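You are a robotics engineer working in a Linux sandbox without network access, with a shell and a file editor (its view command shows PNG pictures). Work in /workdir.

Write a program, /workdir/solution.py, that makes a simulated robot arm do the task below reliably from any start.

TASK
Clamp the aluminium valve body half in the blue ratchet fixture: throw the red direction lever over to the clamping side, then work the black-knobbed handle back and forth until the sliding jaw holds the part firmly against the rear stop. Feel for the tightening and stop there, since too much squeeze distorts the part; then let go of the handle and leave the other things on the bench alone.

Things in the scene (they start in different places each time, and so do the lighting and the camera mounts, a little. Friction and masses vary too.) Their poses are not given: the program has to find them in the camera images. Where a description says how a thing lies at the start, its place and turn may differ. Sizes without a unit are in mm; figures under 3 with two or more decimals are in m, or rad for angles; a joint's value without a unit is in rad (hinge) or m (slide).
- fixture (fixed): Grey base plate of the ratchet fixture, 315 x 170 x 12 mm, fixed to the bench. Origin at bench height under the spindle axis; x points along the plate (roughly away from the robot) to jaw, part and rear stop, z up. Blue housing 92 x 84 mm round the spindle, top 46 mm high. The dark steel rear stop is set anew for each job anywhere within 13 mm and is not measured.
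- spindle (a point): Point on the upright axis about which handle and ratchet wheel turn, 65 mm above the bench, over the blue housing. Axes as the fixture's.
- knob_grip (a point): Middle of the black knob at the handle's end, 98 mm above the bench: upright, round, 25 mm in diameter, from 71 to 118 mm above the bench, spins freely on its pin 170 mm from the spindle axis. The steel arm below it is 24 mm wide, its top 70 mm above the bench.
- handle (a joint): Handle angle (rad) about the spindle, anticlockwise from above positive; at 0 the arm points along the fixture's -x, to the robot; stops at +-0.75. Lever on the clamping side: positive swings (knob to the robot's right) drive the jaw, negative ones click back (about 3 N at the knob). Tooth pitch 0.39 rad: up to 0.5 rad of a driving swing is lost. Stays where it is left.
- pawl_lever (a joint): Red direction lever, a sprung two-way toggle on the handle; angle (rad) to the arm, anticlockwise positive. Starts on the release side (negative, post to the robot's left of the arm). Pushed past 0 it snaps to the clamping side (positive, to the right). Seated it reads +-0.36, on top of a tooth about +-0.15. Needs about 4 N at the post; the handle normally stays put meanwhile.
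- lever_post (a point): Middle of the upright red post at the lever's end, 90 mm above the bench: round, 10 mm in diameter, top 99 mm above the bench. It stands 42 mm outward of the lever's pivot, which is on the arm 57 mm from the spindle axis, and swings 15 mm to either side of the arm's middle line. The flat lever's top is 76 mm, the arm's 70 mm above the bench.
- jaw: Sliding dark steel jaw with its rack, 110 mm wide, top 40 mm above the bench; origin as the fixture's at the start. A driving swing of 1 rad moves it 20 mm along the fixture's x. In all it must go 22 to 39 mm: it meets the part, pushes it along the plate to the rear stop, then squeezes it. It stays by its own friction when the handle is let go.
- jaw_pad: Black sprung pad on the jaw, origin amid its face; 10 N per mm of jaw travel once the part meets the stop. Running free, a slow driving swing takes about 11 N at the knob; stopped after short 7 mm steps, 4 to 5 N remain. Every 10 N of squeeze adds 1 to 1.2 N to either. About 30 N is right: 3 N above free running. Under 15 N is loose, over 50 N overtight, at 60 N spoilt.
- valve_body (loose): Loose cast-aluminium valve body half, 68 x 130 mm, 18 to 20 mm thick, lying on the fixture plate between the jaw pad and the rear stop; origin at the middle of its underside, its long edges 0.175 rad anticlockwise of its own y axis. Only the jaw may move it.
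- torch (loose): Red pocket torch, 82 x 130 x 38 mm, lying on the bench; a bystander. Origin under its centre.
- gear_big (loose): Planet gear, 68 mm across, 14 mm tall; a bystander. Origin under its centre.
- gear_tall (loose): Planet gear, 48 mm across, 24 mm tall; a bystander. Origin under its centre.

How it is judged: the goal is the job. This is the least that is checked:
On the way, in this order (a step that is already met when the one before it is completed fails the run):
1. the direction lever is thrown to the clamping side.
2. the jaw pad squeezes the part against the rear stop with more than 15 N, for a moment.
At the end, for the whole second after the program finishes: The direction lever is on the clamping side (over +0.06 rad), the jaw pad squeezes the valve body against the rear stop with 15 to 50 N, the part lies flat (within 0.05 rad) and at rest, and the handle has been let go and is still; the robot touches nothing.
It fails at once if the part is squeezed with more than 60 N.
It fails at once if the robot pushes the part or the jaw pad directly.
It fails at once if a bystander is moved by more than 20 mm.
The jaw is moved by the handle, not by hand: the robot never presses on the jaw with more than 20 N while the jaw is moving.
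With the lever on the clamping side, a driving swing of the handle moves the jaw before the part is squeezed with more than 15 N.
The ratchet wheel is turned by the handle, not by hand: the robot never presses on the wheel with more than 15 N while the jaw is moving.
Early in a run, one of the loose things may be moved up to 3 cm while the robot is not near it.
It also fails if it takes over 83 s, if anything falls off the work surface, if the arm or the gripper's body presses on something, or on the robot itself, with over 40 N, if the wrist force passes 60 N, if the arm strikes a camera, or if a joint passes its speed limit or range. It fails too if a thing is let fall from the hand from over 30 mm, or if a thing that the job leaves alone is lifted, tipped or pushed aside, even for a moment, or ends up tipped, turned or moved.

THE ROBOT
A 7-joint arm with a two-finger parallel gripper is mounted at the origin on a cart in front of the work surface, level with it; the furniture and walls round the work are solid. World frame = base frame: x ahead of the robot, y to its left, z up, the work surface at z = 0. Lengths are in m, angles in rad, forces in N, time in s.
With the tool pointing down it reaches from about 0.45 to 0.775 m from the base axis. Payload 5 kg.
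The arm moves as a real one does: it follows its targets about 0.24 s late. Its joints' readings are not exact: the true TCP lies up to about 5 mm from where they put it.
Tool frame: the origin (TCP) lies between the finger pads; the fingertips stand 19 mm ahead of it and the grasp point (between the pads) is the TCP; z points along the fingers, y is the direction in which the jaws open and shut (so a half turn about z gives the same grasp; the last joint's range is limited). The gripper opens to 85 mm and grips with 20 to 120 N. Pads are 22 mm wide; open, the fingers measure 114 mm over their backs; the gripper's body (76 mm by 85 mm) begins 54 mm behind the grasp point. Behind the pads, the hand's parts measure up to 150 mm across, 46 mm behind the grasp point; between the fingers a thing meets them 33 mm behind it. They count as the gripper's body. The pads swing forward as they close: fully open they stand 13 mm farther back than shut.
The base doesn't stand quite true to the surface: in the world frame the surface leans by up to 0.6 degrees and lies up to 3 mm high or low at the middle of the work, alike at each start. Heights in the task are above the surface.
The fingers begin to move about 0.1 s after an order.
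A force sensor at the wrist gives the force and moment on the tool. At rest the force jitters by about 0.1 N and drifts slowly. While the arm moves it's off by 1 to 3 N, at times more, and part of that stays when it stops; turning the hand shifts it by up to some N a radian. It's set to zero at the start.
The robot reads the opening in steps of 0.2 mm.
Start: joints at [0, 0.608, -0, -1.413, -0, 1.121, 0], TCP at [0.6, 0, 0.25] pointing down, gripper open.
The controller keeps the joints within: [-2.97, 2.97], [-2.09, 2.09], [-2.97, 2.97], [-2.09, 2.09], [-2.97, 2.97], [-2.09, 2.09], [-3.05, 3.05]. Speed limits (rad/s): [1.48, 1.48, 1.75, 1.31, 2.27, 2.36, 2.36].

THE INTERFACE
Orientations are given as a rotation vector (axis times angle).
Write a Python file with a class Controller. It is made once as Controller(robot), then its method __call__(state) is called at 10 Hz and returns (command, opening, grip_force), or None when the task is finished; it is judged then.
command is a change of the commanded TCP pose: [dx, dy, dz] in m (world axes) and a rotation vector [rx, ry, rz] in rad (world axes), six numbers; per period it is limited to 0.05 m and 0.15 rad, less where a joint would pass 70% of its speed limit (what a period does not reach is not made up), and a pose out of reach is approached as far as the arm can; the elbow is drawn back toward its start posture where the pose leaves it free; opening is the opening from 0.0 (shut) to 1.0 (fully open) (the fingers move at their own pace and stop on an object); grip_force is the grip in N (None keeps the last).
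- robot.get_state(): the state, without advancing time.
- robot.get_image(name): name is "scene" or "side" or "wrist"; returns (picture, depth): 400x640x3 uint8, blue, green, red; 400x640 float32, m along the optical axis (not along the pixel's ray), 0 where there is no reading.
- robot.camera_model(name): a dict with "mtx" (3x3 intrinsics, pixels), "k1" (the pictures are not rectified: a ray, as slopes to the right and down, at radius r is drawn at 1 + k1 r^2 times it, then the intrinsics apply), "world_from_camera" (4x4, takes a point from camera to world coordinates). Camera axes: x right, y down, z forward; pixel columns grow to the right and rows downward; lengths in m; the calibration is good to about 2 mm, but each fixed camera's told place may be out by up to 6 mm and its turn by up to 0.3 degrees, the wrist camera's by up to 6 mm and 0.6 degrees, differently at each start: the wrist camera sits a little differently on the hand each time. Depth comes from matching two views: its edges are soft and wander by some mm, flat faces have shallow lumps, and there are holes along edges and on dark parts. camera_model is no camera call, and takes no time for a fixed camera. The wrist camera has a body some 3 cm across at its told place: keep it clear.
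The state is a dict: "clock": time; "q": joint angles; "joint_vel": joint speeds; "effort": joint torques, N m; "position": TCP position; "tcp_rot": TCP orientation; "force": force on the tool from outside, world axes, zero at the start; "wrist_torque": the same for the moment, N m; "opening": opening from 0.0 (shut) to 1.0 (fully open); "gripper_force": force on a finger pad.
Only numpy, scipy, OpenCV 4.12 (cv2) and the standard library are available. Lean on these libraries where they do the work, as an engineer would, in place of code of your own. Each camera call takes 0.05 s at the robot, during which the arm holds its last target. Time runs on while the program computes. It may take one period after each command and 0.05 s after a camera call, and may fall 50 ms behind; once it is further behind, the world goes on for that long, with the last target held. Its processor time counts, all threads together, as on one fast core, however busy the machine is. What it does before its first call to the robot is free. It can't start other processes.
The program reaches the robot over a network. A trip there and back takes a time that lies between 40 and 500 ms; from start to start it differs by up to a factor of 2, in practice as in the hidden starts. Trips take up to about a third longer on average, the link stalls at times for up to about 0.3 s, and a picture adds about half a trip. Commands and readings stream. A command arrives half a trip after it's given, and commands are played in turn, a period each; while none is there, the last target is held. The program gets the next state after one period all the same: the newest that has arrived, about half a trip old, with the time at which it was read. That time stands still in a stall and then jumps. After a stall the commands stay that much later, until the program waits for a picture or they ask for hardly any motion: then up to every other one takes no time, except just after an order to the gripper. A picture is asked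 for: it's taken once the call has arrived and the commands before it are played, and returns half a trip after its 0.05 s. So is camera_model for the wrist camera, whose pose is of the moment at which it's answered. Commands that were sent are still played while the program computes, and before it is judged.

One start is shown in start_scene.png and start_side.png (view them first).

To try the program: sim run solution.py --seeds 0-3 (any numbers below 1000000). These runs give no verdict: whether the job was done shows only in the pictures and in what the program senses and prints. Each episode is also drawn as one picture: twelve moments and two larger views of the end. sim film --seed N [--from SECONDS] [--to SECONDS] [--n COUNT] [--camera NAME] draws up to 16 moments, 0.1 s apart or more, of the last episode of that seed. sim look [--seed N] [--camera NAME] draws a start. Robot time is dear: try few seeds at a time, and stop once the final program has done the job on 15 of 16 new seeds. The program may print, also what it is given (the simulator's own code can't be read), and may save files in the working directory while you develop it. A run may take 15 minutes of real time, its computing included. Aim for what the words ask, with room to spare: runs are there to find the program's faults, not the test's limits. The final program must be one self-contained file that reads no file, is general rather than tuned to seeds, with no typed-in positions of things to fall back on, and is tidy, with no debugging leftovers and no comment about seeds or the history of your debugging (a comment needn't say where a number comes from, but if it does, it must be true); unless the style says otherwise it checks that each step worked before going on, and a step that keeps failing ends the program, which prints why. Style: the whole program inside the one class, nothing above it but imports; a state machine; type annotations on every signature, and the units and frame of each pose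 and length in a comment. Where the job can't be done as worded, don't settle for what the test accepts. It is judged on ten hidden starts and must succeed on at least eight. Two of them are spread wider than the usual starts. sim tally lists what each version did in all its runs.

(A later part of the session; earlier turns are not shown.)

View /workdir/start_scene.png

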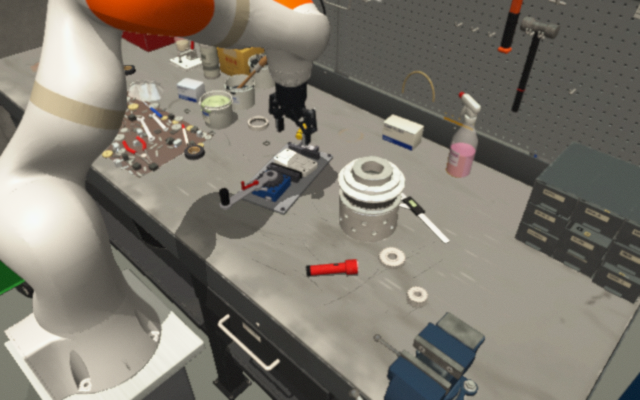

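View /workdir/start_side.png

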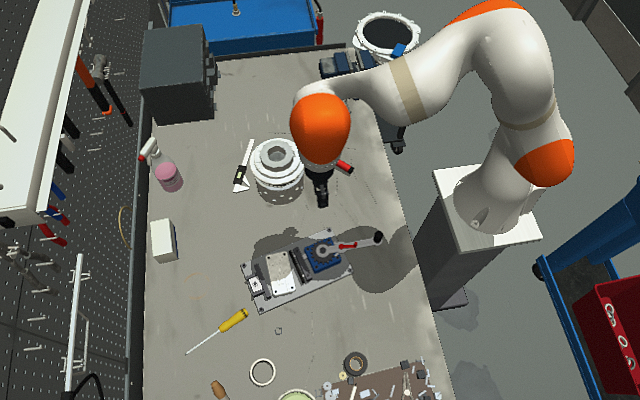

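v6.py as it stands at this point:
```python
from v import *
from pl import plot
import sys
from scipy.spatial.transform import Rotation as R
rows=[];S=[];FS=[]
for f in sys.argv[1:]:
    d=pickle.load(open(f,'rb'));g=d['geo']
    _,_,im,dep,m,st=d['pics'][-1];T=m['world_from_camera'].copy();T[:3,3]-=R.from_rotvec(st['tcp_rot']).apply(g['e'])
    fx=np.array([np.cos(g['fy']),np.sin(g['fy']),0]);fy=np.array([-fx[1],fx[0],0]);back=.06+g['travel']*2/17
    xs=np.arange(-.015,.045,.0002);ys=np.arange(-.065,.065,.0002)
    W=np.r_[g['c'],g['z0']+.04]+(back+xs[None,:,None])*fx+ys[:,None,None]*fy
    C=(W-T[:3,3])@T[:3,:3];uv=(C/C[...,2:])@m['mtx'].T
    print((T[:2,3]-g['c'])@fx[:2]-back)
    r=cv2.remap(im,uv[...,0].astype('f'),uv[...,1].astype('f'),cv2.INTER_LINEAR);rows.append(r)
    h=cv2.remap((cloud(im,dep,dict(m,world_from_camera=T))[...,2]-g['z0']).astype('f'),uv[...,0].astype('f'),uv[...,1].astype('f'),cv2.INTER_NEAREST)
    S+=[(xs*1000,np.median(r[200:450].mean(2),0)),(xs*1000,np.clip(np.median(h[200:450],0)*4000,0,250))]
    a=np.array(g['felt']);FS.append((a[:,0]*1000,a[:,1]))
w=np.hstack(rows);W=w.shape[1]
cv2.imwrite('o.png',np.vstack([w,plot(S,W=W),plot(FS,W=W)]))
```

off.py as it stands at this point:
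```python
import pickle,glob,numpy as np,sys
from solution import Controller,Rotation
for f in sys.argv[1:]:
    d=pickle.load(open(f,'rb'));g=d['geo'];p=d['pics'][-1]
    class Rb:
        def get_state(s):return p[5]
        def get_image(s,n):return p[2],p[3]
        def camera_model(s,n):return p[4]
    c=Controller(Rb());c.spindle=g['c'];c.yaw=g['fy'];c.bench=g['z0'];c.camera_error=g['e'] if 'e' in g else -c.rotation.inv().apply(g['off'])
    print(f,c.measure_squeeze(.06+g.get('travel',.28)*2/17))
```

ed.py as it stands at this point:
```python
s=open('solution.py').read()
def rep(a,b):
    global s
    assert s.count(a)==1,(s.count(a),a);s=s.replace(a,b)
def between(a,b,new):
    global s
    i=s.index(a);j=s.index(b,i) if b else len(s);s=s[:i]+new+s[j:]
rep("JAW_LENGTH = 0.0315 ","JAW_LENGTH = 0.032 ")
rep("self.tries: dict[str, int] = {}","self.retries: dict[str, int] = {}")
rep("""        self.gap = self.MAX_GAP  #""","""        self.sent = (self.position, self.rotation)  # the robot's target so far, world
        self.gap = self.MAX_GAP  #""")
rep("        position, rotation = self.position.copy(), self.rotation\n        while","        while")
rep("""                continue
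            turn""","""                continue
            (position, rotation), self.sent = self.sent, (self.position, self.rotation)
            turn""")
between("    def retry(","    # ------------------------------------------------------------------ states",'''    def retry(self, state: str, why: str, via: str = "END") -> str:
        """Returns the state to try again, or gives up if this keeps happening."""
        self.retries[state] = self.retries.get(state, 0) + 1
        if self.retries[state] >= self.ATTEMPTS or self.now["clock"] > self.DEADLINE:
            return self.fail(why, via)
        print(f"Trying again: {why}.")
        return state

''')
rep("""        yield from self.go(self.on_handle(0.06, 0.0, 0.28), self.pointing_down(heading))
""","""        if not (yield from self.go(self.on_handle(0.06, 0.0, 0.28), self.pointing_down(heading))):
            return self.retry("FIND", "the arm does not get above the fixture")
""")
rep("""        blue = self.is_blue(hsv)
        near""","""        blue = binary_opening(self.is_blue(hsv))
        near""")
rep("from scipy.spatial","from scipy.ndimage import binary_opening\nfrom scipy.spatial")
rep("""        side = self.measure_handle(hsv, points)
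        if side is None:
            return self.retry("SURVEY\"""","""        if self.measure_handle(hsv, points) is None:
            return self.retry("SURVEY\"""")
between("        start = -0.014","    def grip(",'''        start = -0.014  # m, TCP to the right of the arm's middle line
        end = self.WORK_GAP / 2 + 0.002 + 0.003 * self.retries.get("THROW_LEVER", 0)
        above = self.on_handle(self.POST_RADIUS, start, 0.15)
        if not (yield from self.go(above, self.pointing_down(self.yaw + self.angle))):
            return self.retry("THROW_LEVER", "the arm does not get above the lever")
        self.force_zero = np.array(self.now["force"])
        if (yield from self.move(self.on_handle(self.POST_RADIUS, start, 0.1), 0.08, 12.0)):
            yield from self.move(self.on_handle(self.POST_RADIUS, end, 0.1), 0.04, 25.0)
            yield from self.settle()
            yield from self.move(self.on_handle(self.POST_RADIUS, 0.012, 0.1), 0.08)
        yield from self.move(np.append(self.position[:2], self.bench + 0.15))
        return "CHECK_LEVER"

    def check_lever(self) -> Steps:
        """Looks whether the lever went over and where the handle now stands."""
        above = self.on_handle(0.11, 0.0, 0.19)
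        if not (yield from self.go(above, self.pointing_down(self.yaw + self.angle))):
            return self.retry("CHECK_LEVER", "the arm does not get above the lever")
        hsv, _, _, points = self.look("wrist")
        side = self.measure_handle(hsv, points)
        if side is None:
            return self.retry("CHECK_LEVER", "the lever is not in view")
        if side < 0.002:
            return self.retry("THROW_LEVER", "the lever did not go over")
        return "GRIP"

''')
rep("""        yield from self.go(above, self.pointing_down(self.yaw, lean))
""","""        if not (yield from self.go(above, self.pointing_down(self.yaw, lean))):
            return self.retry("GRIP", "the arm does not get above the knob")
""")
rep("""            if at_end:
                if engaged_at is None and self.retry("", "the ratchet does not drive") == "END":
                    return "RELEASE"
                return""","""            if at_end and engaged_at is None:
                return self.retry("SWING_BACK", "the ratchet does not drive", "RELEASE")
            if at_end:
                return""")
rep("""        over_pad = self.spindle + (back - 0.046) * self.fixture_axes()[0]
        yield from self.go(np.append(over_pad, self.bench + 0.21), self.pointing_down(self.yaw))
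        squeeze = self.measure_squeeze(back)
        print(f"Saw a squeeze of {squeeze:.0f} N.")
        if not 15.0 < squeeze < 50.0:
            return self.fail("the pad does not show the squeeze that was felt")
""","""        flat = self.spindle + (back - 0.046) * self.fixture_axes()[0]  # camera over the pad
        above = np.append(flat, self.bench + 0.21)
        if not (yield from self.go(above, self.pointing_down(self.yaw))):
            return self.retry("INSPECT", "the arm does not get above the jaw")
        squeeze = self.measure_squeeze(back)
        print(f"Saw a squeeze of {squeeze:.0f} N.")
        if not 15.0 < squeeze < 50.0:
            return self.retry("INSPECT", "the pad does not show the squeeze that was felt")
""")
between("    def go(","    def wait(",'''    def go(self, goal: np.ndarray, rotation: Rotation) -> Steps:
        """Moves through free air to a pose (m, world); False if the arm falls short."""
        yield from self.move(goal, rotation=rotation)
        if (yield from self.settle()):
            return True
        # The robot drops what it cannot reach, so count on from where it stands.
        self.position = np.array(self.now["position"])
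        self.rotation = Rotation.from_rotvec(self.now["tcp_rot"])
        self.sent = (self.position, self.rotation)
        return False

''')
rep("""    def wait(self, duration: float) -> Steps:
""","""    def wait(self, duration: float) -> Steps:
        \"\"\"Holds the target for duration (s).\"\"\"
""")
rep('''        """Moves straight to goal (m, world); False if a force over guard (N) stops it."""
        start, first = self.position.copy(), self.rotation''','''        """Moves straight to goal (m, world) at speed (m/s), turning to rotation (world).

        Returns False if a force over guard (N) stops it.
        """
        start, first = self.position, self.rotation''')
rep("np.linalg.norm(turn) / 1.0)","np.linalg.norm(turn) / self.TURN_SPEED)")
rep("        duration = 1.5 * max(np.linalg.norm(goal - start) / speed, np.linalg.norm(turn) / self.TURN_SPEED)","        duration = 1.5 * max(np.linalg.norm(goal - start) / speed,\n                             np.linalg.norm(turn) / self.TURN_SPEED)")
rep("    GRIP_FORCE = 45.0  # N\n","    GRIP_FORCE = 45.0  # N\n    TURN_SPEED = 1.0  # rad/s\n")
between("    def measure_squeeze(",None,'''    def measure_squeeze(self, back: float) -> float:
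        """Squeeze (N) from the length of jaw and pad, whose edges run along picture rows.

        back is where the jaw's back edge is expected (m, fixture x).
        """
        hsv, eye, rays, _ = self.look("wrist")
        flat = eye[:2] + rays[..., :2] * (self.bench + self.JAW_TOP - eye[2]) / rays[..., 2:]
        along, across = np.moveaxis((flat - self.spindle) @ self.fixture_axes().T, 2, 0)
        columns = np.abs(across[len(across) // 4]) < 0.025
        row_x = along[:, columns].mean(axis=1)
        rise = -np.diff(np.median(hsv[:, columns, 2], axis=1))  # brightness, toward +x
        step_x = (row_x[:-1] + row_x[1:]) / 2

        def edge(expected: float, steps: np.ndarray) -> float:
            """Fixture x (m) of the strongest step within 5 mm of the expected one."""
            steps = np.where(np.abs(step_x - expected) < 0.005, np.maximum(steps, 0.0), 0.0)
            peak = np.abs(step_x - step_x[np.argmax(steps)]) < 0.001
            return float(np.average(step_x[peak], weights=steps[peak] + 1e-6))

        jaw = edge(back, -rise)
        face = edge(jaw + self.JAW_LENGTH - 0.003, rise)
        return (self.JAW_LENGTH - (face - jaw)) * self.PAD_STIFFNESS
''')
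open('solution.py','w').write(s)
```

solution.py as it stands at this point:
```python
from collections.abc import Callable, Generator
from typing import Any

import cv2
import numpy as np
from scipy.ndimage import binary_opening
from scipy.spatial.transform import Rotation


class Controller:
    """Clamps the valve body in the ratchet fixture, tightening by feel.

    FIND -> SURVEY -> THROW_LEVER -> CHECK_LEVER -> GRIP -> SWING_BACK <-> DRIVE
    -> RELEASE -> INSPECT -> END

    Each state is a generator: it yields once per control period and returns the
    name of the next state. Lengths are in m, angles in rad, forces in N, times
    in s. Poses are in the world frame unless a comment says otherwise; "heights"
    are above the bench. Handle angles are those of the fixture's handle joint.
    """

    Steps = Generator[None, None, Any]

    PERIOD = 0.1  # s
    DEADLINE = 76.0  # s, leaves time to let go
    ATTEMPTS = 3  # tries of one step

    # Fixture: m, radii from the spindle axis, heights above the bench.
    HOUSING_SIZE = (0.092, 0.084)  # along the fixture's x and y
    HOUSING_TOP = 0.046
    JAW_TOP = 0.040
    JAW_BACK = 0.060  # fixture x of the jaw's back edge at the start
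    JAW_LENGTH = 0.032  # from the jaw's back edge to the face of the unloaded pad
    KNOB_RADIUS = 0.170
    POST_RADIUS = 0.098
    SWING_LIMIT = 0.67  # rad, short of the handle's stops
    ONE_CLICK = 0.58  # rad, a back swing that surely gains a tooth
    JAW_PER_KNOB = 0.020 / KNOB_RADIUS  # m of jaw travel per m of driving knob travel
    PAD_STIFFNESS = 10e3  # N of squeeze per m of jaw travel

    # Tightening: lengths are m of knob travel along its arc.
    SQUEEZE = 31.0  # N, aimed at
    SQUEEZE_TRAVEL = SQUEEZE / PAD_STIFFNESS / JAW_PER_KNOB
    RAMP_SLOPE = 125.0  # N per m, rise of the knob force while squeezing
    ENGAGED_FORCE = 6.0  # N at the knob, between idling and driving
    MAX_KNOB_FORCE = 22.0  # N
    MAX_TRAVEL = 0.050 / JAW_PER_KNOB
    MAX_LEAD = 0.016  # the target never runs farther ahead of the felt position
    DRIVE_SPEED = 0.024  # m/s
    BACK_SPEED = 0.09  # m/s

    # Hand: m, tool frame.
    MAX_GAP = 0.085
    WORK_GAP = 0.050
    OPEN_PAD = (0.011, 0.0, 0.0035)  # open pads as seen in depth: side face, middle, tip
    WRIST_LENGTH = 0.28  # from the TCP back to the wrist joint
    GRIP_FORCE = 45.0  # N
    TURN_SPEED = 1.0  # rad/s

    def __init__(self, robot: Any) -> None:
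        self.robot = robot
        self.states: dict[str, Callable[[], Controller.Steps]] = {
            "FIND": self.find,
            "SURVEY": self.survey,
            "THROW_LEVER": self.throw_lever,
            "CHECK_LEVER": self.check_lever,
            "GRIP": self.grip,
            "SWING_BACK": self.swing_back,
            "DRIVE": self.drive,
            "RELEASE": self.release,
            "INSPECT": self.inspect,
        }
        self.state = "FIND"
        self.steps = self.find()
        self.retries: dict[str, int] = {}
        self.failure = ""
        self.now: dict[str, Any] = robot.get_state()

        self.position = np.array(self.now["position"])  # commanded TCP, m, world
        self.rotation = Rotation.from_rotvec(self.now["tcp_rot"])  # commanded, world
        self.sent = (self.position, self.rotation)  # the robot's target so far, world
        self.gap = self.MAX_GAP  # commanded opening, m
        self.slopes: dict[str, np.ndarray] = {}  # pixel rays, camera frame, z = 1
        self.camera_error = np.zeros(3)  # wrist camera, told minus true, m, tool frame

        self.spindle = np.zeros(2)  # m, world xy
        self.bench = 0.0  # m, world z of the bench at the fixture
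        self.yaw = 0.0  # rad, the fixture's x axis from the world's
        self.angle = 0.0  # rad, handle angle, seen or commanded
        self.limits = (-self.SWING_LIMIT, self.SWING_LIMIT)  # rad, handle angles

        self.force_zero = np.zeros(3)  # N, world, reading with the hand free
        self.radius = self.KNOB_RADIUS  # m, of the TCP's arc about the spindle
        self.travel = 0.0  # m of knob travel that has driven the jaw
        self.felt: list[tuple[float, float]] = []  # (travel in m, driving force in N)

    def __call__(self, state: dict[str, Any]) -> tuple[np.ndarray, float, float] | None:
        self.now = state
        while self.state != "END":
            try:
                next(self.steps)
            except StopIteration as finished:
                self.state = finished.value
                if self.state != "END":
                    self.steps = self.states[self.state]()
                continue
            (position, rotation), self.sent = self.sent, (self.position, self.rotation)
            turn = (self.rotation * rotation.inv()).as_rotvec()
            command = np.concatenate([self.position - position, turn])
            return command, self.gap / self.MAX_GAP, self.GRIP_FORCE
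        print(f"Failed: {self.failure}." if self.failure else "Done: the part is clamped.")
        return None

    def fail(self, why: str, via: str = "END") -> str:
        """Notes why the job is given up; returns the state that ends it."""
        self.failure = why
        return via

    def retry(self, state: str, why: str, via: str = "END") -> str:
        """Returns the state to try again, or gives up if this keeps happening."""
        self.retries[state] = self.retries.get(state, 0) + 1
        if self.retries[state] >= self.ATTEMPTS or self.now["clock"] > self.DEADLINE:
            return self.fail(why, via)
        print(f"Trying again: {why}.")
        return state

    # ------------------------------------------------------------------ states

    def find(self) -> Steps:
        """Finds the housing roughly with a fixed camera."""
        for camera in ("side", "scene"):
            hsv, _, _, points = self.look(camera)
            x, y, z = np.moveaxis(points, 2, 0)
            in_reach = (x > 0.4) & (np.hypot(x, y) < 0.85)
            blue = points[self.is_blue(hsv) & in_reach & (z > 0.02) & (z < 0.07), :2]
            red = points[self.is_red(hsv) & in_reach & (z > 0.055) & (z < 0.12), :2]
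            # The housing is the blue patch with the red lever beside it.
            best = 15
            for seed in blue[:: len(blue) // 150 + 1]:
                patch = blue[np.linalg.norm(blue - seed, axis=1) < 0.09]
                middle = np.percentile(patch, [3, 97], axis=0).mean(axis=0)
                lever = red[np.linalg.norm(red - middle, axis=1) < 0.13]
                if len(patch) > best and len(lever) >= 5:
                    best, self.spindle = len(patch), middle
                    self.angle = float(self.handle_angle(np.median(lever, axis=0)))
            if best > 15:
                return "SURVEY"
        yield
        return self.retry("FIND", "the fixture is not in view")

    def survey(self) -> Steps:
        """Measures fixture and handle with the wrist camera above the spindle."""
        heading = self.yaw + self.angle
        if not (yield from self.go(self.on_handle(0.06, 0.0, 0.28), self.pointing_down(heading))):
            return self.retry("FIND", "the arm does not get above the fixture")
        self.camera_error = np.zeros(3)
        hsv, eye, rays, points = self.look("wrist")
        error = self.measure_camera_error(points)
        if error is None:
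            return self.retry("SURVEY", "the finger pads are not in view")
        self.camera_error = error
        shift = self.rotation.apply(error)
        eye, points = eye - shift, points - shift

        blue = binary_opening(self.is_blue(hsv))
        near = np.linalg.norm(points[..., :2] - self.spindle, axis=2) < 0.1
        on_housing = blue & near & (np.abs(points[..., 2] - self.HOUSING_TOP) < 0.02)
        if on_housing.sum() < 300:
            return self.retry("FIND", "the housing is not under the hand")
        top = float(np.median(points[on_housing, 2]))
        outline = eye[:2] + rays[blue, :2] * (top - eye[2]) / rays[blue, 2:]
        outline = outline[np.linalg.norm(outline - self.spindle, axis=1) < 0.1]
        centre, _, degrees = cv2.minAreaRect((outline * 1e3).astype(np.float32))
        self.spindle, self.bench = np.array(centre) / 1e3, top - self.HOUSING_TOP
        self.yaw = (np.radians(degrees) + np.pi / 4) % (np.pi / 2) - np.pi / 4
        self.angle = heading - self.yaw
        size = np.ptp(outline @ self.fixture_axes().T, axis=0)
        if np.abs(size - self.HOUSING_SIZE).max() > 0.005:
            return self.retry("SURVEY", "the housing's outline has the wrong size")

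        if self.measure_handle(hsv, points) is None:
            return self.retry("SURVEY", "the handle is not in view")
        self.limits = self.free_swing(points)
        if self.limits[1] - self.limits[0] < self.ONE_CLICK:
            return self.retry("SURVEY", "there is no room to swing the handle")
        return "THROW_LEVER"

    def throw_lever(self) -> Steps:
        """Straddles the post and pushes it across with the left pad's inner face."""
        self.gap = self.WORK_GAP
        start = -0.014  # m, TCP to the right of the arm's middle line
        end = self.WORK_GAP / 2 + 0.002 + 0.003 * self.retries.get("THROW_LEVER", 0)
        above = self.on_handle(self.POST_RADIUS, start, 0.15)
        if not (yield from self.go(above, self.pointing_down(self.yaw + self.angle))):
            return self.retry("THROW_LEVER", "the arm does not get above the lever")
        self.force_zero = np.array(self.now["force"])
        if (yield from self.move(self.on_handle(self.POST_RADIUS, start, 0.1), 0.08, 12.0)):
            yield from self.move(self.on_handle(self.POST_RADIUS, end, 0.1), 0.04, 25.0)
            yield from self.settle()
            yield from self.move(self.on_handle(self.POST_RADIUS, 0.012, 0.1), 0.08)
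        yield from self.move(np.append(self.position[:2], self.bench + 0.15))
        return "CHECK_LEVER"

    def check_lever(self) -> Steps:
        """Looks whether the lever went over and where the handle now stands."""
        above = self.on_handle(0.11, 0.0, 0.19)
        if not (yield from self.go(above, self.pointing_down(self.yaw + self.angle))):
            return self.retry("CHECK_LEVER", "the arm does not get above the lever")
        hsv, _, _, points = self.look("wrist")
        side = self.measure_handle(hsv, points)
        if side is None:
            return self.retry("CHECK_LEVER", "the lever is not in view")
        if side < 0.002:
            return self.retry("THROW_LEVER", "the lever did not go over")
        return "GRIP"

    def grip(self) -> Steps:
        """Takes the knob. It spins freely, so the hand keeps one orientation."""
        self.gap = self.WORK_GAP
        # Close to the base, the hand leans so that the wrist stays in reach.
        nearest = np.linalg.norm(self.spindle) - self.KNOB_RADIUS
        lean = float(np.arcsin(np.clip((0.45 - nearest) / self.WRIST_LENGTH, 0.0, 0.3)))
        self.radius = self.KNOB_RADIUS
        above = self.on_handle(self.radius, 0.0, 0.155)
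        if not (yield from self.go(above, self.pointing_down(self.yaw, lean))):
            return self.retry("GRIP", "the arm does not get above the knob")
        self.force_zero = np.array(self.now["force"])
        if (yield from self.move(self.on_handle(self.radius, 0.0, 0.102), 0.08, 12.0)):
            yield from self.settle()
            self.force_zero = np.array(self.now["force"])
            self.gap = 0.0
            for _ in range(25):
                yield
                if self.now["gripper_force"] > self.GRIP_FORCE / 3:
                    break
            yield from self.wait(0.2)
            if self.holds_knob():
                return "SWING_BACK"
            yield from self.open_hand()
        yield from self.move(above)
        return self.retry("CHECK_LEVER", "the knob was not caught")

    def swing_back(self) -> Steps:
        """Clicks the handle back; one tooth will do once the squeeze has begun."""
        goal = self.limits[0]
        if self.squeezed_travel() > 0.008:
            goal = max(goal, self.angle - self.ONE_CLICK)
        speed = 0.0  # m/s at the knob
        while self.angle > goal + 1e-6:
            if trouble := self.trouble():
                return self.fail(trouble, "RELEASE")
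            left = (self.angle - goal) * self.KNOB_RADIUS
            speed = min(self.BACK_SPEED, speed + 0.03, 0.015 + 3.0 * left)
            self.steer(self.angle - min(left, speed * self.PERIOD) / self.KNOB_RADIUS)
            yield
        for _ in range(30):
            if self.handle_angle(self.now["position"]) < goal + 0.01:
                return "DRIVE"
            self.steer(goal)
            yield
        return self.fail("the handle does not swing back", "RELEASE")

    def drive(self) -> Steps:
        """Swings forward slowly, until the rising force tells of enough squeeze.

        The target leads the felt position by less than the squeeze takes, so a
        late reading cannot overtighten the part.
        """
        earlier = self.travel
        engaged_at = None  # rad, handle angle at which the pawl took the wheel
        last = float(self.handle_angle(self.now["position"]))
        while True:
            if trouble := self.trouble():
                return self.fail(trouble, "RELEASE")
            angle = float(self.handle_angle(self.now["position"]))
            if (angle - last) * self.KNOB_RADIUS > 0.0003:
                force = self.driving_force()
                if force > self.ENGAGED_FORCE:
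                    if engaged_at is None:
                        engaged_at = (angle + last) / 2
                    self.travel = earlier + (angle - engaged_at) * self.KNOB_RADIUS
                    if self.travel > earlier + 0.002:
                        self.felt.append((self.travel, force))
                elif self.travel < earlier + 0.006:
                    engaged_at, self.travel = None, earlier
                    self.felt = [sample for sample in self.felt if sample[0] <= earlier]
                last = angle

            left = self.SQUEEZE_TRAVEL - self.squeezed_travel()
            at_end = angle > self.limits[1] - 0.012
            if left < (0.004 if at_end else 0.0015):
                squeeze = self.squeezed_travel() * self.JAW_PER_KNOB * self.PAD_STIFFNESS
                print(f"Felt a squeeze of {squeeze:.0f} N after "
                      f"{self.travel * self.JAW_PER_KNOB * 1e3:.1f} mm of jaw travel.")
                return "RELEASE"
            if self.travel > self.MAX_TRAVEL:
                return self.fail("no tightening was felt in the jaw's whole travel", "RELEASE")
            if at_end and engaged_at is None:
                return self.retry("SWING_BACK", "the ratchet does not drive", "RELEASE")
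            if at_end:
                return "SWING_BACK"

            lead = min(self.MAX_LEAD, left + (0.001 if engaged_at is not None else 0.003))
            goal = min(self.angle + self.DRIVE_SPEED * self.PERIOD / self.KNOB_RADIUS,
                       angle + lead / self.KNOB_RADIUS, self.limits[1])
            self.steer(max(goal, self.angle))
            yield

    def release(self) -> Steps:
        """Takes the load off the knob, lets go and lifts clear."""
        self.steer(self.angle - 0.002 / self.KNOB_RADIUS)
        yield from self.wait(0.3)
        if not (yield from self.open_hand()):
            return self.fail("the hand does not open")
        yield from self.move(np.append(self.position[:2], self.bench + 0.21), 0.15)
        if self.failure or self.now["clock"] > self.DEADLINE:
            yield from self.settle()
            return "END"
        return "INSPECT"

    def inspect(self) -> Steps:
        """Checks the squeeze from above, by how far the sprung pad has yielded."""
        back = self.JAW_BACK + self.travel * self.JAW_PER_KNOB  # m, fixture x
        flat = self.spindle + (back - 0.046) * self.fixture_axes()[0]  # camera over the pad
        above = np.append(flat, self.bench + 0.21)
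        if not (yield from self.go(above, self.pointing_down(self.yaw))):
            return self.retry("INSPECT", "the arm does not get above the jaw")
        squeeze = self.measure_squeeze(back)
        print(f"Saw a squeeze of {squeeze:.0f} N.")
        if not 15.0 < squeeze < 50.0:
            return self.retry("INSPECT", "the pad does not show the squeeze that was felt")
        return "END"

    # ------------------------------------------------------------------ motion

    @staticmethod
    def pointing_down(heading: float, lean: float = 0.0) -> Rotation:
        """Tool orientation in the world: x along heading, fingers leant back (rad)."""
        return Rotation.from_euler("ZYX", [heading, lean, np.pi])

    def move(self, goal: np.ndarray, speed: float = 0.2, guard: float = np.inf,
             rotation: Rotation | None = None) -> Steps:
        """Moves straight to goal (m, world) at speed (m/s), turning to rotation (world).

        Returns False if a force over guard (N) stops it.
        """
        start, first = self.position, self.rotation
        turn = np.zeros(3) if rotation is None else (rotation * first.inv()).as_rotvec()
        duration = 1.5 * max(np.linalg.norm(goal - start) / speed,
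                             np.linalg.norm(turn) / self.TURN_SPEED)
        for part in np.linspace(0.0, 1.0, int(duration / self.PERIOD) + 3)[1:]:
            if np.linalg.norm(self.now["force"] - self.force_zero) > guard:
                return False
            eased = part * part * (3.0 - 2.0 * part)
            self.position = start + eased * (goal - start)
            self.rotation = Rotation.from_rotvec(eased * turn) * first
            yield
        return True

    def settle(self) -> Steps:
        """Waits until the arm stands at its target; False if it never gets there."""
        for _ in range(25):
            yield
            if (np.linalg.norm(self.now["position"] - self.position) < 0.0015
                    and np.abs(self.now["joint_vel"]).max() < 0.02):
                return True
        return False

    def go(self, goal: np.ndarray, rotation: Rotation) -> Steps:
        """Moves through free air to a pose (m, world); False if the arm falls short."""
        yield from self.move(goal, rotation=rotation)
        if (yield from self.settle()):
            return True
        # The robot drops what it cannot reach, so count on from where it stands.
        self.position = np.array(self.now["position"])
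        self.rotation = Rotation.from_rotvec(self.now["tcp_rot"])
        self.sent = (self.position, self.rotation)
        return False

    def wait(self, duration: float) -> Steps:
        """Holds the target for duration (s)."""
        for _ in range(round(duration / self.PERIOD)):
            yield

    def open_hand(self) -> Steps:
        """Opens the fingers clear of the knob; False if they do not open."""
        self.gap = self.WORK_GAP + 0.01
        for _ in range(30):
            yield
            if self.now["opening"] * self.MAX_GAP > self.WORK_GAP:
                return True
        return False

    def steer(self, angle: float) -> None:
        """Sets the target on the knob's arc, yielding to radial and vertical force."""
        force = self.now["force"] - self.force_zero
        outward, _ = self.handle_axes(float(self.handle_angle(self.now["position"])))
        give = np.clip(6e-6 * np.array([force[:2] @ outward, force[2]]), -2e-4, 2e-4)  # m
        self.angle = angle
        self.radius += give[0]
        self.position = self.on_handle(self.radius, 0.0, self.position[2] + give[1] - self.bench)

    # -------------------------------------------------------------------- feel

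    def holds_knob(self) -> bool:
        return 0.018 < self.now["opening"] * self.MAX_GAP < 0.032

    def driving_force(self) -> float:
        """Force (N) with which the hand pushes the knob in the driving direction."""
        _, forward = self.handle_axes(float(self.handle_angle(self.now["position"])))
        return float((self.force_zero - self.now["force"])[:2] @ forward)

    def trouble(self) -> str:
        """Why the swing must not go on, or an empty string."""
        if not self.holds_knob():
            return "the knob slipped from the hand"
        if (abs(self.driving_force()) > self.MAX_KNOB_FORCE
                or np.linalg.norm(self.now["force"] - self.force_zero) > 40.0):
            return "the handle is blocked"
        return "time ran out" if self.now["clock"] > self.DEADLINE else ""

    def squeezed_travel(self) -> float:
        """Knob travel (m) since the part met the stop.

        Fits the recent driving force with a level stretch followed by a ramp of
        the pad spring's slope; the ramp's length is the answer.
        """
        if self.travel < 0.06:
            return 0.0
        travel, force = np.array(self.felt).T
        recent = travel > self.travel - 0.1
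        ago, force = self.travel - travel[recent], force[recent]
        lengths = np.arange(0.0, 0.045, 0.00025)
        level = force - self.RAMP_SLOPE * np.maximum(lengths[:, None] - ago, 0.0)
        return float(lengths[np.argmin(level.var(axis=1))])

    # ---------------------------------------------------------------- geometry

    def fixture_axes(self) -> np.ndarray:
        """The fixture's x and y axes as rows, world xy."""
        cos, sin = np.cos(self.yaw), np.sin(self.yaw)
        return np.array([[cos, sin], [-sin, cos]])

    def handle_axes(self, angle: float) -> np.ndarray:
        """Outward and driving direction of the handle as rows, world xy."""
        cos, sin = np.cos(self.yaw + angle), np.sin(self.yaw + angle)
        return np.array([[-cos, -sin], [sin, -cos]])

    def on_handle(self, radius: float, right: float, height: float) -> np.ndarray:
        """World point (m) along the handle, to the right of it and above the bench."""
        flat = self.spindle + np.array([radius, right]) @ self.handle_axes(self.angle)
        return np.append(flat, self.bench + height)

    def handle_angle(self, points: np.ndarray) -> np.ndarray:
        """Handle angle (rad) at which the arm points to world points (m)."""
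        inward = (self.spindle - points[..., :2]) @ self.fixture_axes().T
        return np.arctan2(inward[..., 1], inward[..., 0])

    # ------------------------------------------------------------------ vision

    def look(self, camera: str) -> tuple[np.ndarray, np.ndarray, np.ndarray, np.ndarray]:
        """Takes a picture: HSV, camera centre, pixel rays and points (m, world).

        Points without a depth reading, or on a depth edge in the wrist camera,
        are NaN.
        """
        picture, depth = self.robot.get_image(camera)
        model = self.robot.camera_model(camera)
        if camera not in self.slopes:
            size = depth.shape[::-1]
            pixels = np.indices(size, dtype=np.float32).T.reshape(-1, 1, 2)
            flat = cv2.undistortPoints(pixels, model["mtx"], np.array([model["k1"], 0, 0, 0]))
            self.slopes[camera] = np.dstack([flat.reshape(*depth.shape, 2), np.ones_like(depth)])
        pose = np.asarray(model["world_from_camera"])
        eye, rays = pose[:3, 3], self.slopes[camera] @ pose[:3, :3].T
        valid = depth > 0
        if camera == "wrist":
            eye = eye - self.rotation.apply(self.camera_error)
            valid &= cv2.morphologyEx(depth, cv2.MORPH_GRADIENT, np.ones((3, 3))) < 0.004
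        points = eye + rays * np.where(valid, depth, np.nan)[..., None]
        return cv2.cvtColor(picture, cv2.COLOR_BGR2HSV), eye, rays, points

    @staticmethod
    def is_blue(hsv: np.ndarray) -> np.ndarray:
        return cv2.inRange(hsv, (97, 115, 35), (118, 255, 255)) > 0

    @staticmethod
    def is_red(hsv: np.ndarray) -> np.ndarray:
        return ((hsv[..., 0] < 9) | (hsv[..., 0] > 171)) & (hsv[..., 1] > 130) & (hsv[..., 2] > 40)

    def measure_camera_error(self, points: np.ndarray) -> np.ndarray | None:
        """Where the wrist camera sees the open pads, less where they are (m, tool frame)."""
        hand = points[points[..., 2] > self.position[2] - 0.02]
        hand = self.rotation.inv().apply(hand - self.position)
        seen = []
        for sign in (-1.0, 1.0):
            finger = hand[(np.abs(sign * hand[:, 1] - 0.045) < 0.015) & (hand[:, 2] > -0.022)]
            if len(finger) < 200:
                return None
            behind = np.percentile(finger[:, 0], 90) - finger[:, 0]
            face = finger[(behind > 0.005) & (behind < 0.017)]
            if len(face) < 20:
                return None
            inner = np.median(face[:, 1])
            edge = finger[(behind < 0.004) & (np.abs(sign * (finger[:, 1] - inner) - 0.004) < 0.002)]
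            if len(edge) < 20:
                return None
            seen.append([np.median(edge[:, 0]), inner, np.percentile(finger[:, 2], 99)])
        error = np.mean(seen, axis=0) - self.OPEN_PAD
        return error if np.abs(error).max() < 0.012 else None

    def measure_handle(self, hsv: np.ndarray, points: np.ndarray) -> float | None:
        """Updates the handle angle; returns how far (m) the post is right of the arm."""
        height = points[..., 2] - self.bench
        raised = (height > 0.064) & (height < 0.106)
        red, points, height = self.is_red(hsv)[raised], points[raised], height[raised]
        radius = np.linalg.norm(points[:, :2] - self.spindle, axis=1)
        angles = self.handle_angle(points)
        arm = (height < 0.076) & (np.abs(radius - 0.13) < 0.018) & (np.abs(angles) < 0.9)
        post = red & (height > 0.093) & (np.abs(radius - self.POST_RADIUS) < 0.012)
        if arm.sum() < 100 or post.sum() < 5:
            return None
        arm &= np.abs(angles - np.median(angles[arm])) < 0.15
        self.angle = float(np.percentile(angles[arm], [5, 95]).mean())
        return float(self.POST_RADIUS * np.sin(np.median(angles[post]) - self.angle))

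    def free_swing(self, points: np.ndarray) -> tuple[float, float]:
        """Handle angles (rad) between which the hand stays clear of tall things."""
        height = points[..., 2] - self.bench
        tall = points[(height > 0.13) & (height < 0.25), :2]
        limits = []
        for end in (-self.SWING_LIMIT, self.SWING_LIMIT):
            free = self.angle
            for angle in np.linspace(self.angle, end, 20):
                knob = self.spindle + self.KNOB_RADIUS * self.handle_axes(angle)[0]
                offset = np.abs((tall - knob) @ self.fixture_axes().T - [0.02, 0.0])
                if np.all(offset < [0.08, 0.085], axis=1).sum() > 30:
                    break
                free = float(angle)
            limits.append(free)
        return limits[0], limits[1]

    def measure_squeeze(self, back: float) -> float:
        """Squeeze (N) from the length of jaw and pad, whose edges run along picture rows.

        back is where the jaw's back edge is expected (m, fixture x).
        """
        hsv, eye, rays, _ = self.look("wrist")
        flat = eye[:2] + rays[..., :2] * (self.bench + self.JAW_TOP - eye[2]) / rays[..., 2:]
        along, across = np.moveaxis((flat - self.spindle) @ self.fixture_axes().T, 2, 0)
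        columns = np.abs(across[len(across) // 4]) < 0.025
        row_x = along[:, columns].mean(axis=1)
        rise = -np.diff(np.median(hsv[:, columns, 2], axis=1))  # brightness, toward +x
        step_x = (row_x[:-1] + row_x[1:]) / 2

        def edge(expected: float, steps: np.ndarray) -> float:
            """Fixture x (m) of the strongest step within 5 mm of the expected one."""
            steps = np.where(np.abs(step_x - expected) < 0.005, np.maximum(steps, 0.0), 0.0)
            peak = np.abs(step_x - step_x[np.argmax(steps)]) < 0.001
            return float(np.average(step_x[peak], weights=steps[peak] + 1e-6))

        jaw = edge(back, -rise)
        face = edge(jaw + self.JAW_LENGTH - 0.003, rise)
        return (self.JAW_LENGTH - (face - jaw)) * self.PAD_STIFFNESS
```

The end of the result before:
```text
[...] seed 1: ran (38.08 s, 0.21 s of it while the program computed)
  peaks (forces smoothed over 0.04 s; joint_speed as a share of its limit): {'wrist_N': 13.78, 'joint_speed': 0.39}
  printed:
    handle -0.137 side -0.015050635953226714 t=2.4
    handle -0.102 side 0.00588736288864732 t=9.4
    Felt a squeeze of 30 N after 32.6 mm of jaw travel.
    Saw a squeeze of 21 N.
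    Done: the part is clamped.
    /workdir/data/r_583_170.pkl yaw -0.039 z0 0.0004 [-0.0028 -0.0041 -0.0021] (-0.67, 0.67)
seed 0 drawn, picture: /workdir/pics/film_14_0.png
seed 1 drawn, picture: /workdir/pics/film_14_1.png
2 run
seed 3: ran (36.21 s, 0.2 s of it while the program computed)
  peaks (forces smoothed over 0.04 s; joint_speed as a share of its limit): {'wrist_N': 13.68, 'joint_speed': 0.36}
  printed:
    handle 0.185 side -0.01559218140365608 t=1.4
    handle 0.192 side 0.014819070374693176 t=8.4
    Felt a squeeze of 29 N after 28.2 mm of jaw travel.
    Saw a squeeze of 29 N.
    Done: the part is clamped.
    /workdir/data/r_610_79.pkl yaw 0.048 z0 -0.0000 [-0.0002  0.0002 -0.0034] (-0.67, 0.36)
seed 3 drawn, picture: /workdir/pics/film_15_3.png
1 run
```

```bash
cd /workdir; python3 v6.py data/r_583_170.pkl data/r_607_12.pkl data/r_610_79.pkl data/r_626_97.pkl; cp o.png o3.png; python3 pl.py data/r_610_79.pkl
```

View /workdir/o3.png

View /workdir/o.png

```text
0.031187507808312254
0.03184964518058506
0.028556385425629147
0.024632296435533566
```

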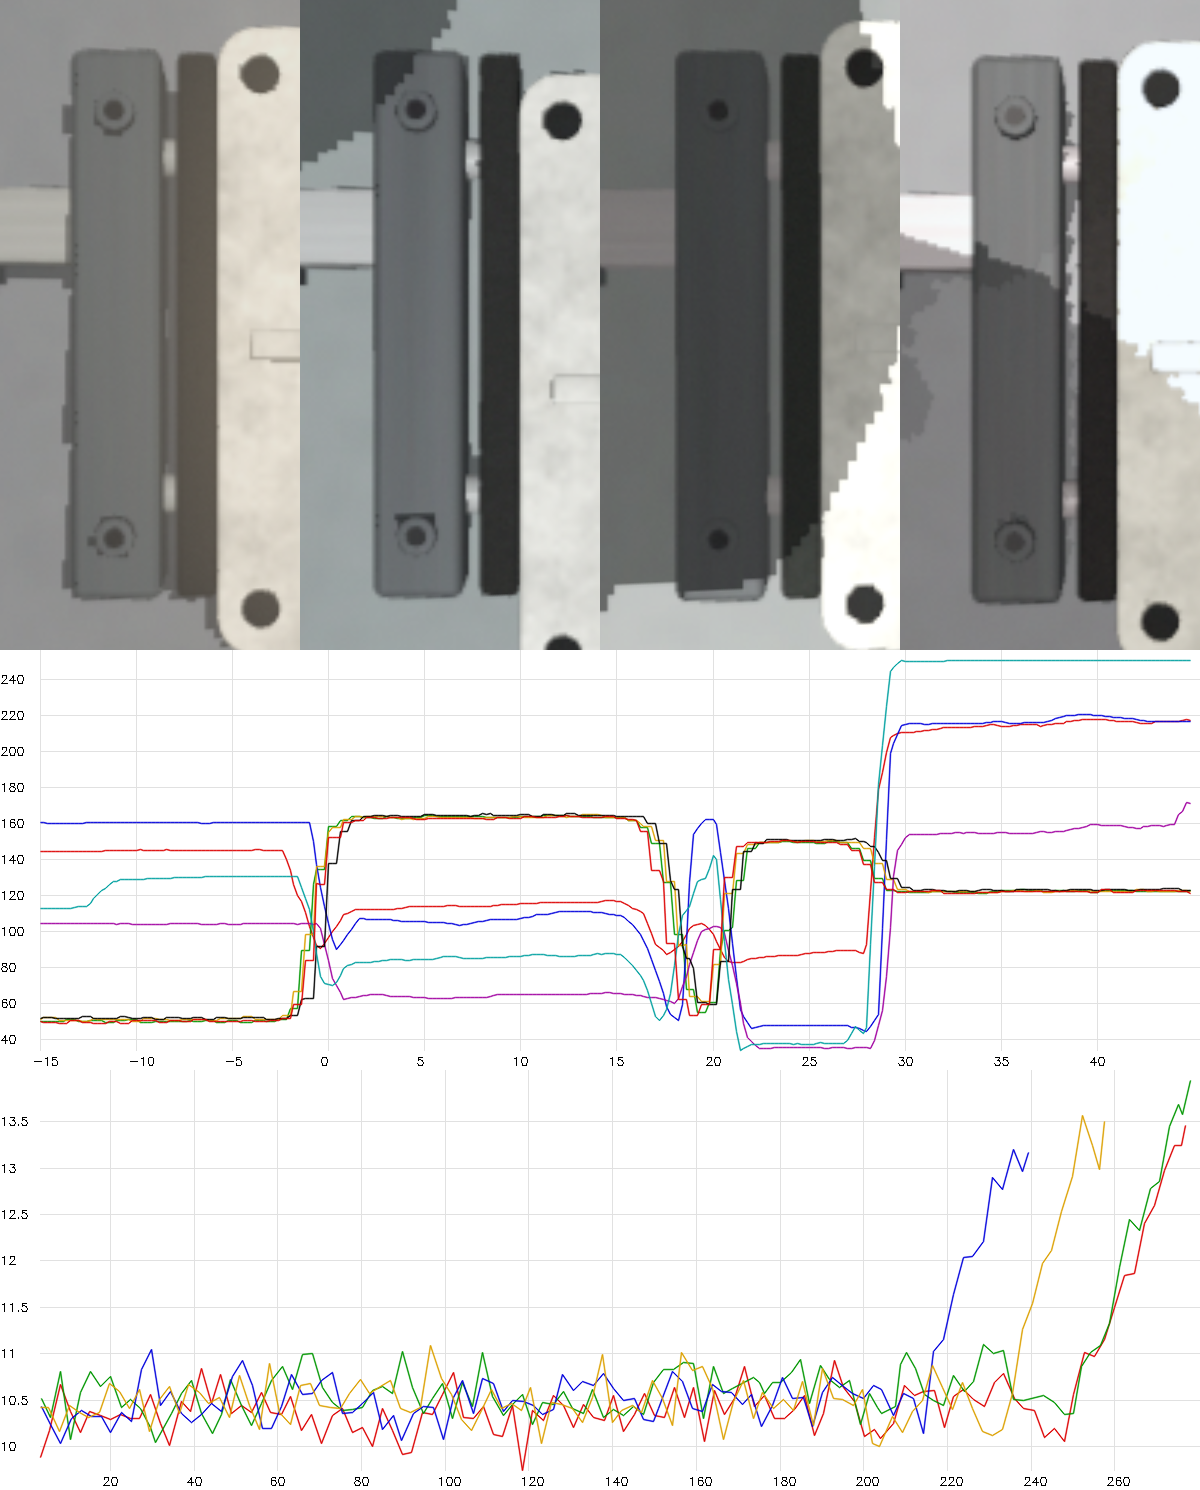

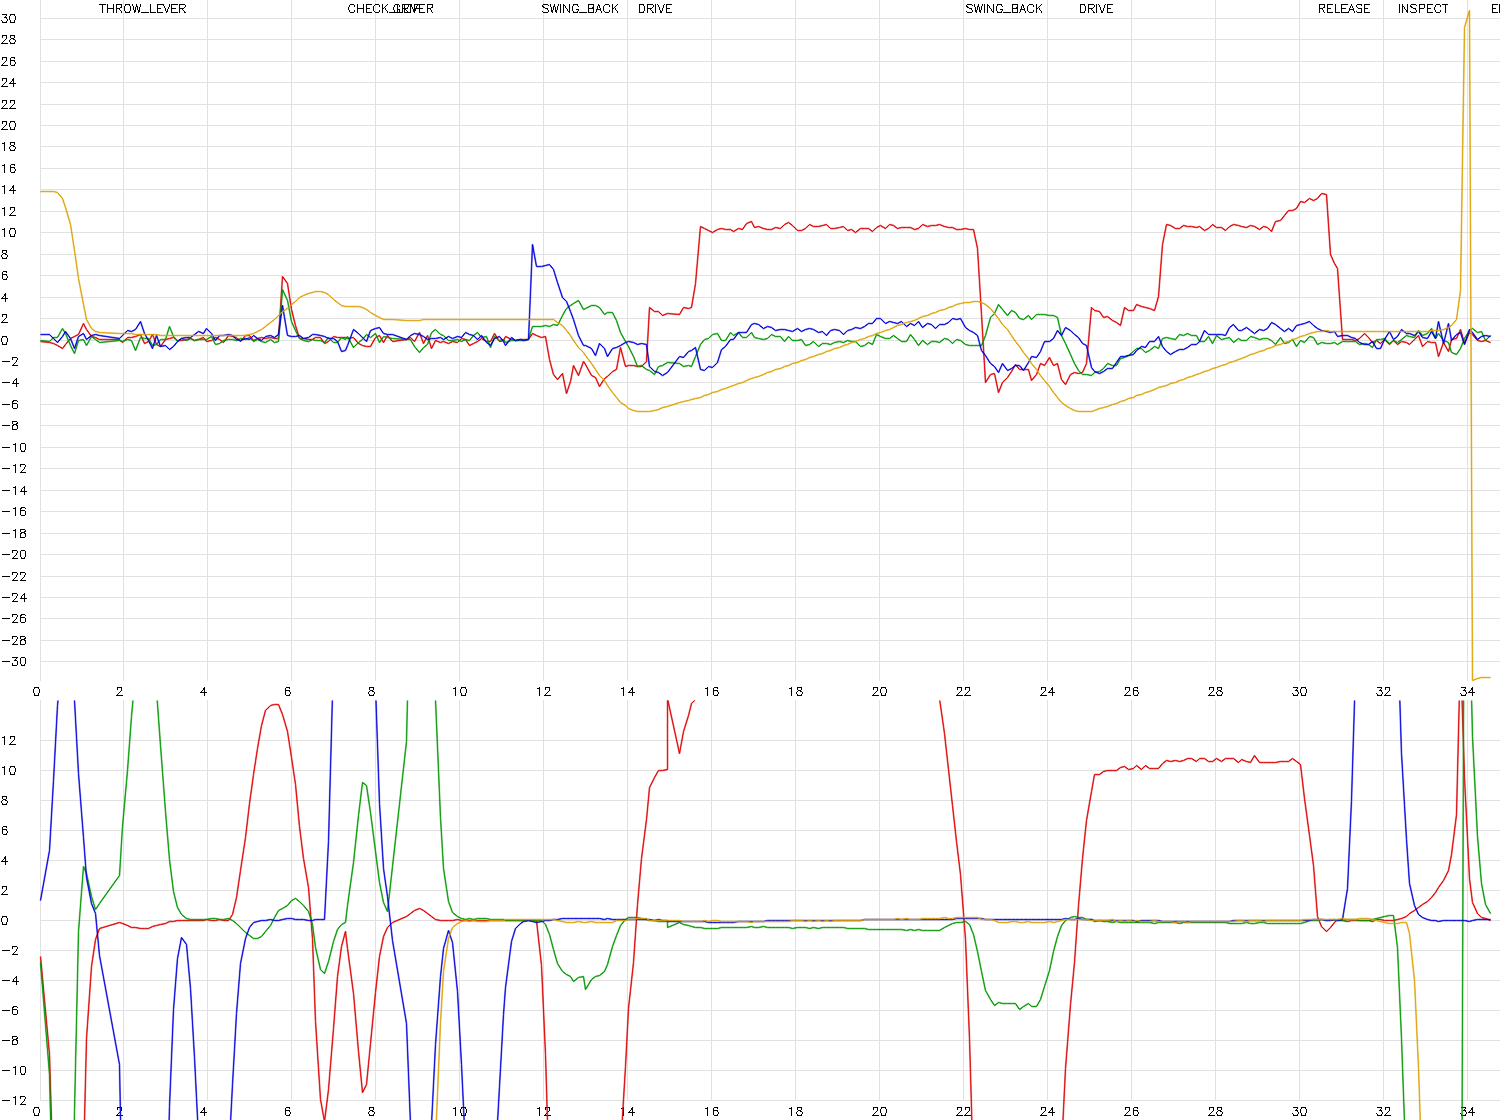

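```bash
cd /workdir; cat > ed2.py <<'E'
exec(open('ed.py').read().split('rep("JAW_LENGTH')[0])
between("    def look(","        picture, depth",'''    def look(self, camera: str, keep_edges: bool = False
             ) -> tuple[np.ndarray, np.ndarray, np.ndarray, np.ndarray]:
        """Takes a picture: HSV, camera centre, pixel rays and points (m, world).

        Points without a depth reading are NaN, as are those smeared along depth
        edges unless keep_edges is set.
        """
''')
rep("""camera_error)
            valid &=""","""camera_error)
        if not keep_edges:
            valid &=""")
rep("self.look(camera)","self.look(camera, keep_edges=True)")
rep("""hsv, eye, rays, _ = self.look("wrist")""","""hsv, eye, rays, points = self.look("wrist", keep_edges=True)""")
between("        columns = np.abs(across","        def edge(",'''        columns = np.abs(across[len(across) // 4] - 0.02) < 0.025  # beside the rack
        row_x = along[:, columns].mean(axis=1)
        step_x = (row_x[:-1] + row_x[1:]) / 2
        brightness = np.median(hsv[:, columns, 2], axis=1)
        height = np.ma.median(np.ma.masked_invalid(points[:, columns, 2]), axis=1)
        rows = np.arange(len(height))
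        height = np.interp(rows, rows[~np.ma.getmaskarray(height)], height.compressed())

''')
between("        def edge(",None,'''        def edge(expected: float, profile: np.ndarray) -> float:
            """Fixture x (m) of the steepest rise toward +x within 6 mm of expected."""
            rise = np.maximum(-np.diff(profile), 0.0) * (np.abs(step_x - expected) < 0.006)
            peak = np.abs(step_x - step_x[np.argmax(rise)]) < 0.0015
            return float(np.average(step_x[peak], weights=rise[peak] + 1e-9))

        jaw = edge(back, height)
        face = edge(jaw + self.JAW_LENGTH - 0.002, brightness)  # black pad, bright part
        return (self.JAW_LENGTH - (face - jaw)) * self.PAD_STIFFNESS
''')
open('solution.py','w').write(s)
E
python3 ed2.py; python3 off.py data/r_*.pkl data/e_583_170.pkl
cat solution.py devtail.py > dev.py
cat dev.py - > dev2.py <<'E'
_B2=Controller
class Controller(_B2):
    nd=0
    def drive(s):
        s.nd+=1;s.limits=(-.67,{1:.36,2:.02}.get(s.nd,.67))
        r=yield from super().drive()
        print('drive',s.nd,s.travel,s.squeezed_travel());return r
E
sim run dev2.py --seeds 3-3;  python3 pl.py data/r_610_79.pkl
```

View /workdir/o.png

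```text
data/r_583_170.pkl 28.593437800304017
data/r_607_12.pkl 24.367718225221104
data/r_610_79.pkl 26.36539448357039
data/r_611_133.pkl 27.18620004721964
data/r_626_97.pkl 30.227102353136555
data/r_634_17.pkl 27.159976658259062
data/e_583_170.pkl 30.437902480998368
seed 3: ran (39.54 s, 0.21 s of it while the program computed)
  peaks (forces smoothed over 0.04 s; joint_speed as a share of its limit): {'wrist_N': 13.79, 'joint_speed': 0.43}
  printed:
    handle 0.186 side -0.015216309101682151 t=1.5
    handle 0.191 side 0.01503667321278824 t=8.4
    drive 1 0.1511845594395983 0.0
    drive 2 0.2277291270669839 0.0135
    Felt a squeeze of 30 N after 28.2 mm of jaw travel.
    drive 3 0.23995153463370514 0.02525
    Saw a squeeze of 28 N.
    Done: the part is clamped.
    /workdir/data/r_610_79.pkl yaw 0.048 z0 -0.0001 [-0.0001  0.0003 -0.0035] (-0.67, 0.67)
seed 3 drawn, picture: /workdir/pics/film_16_3.png
1 run
```

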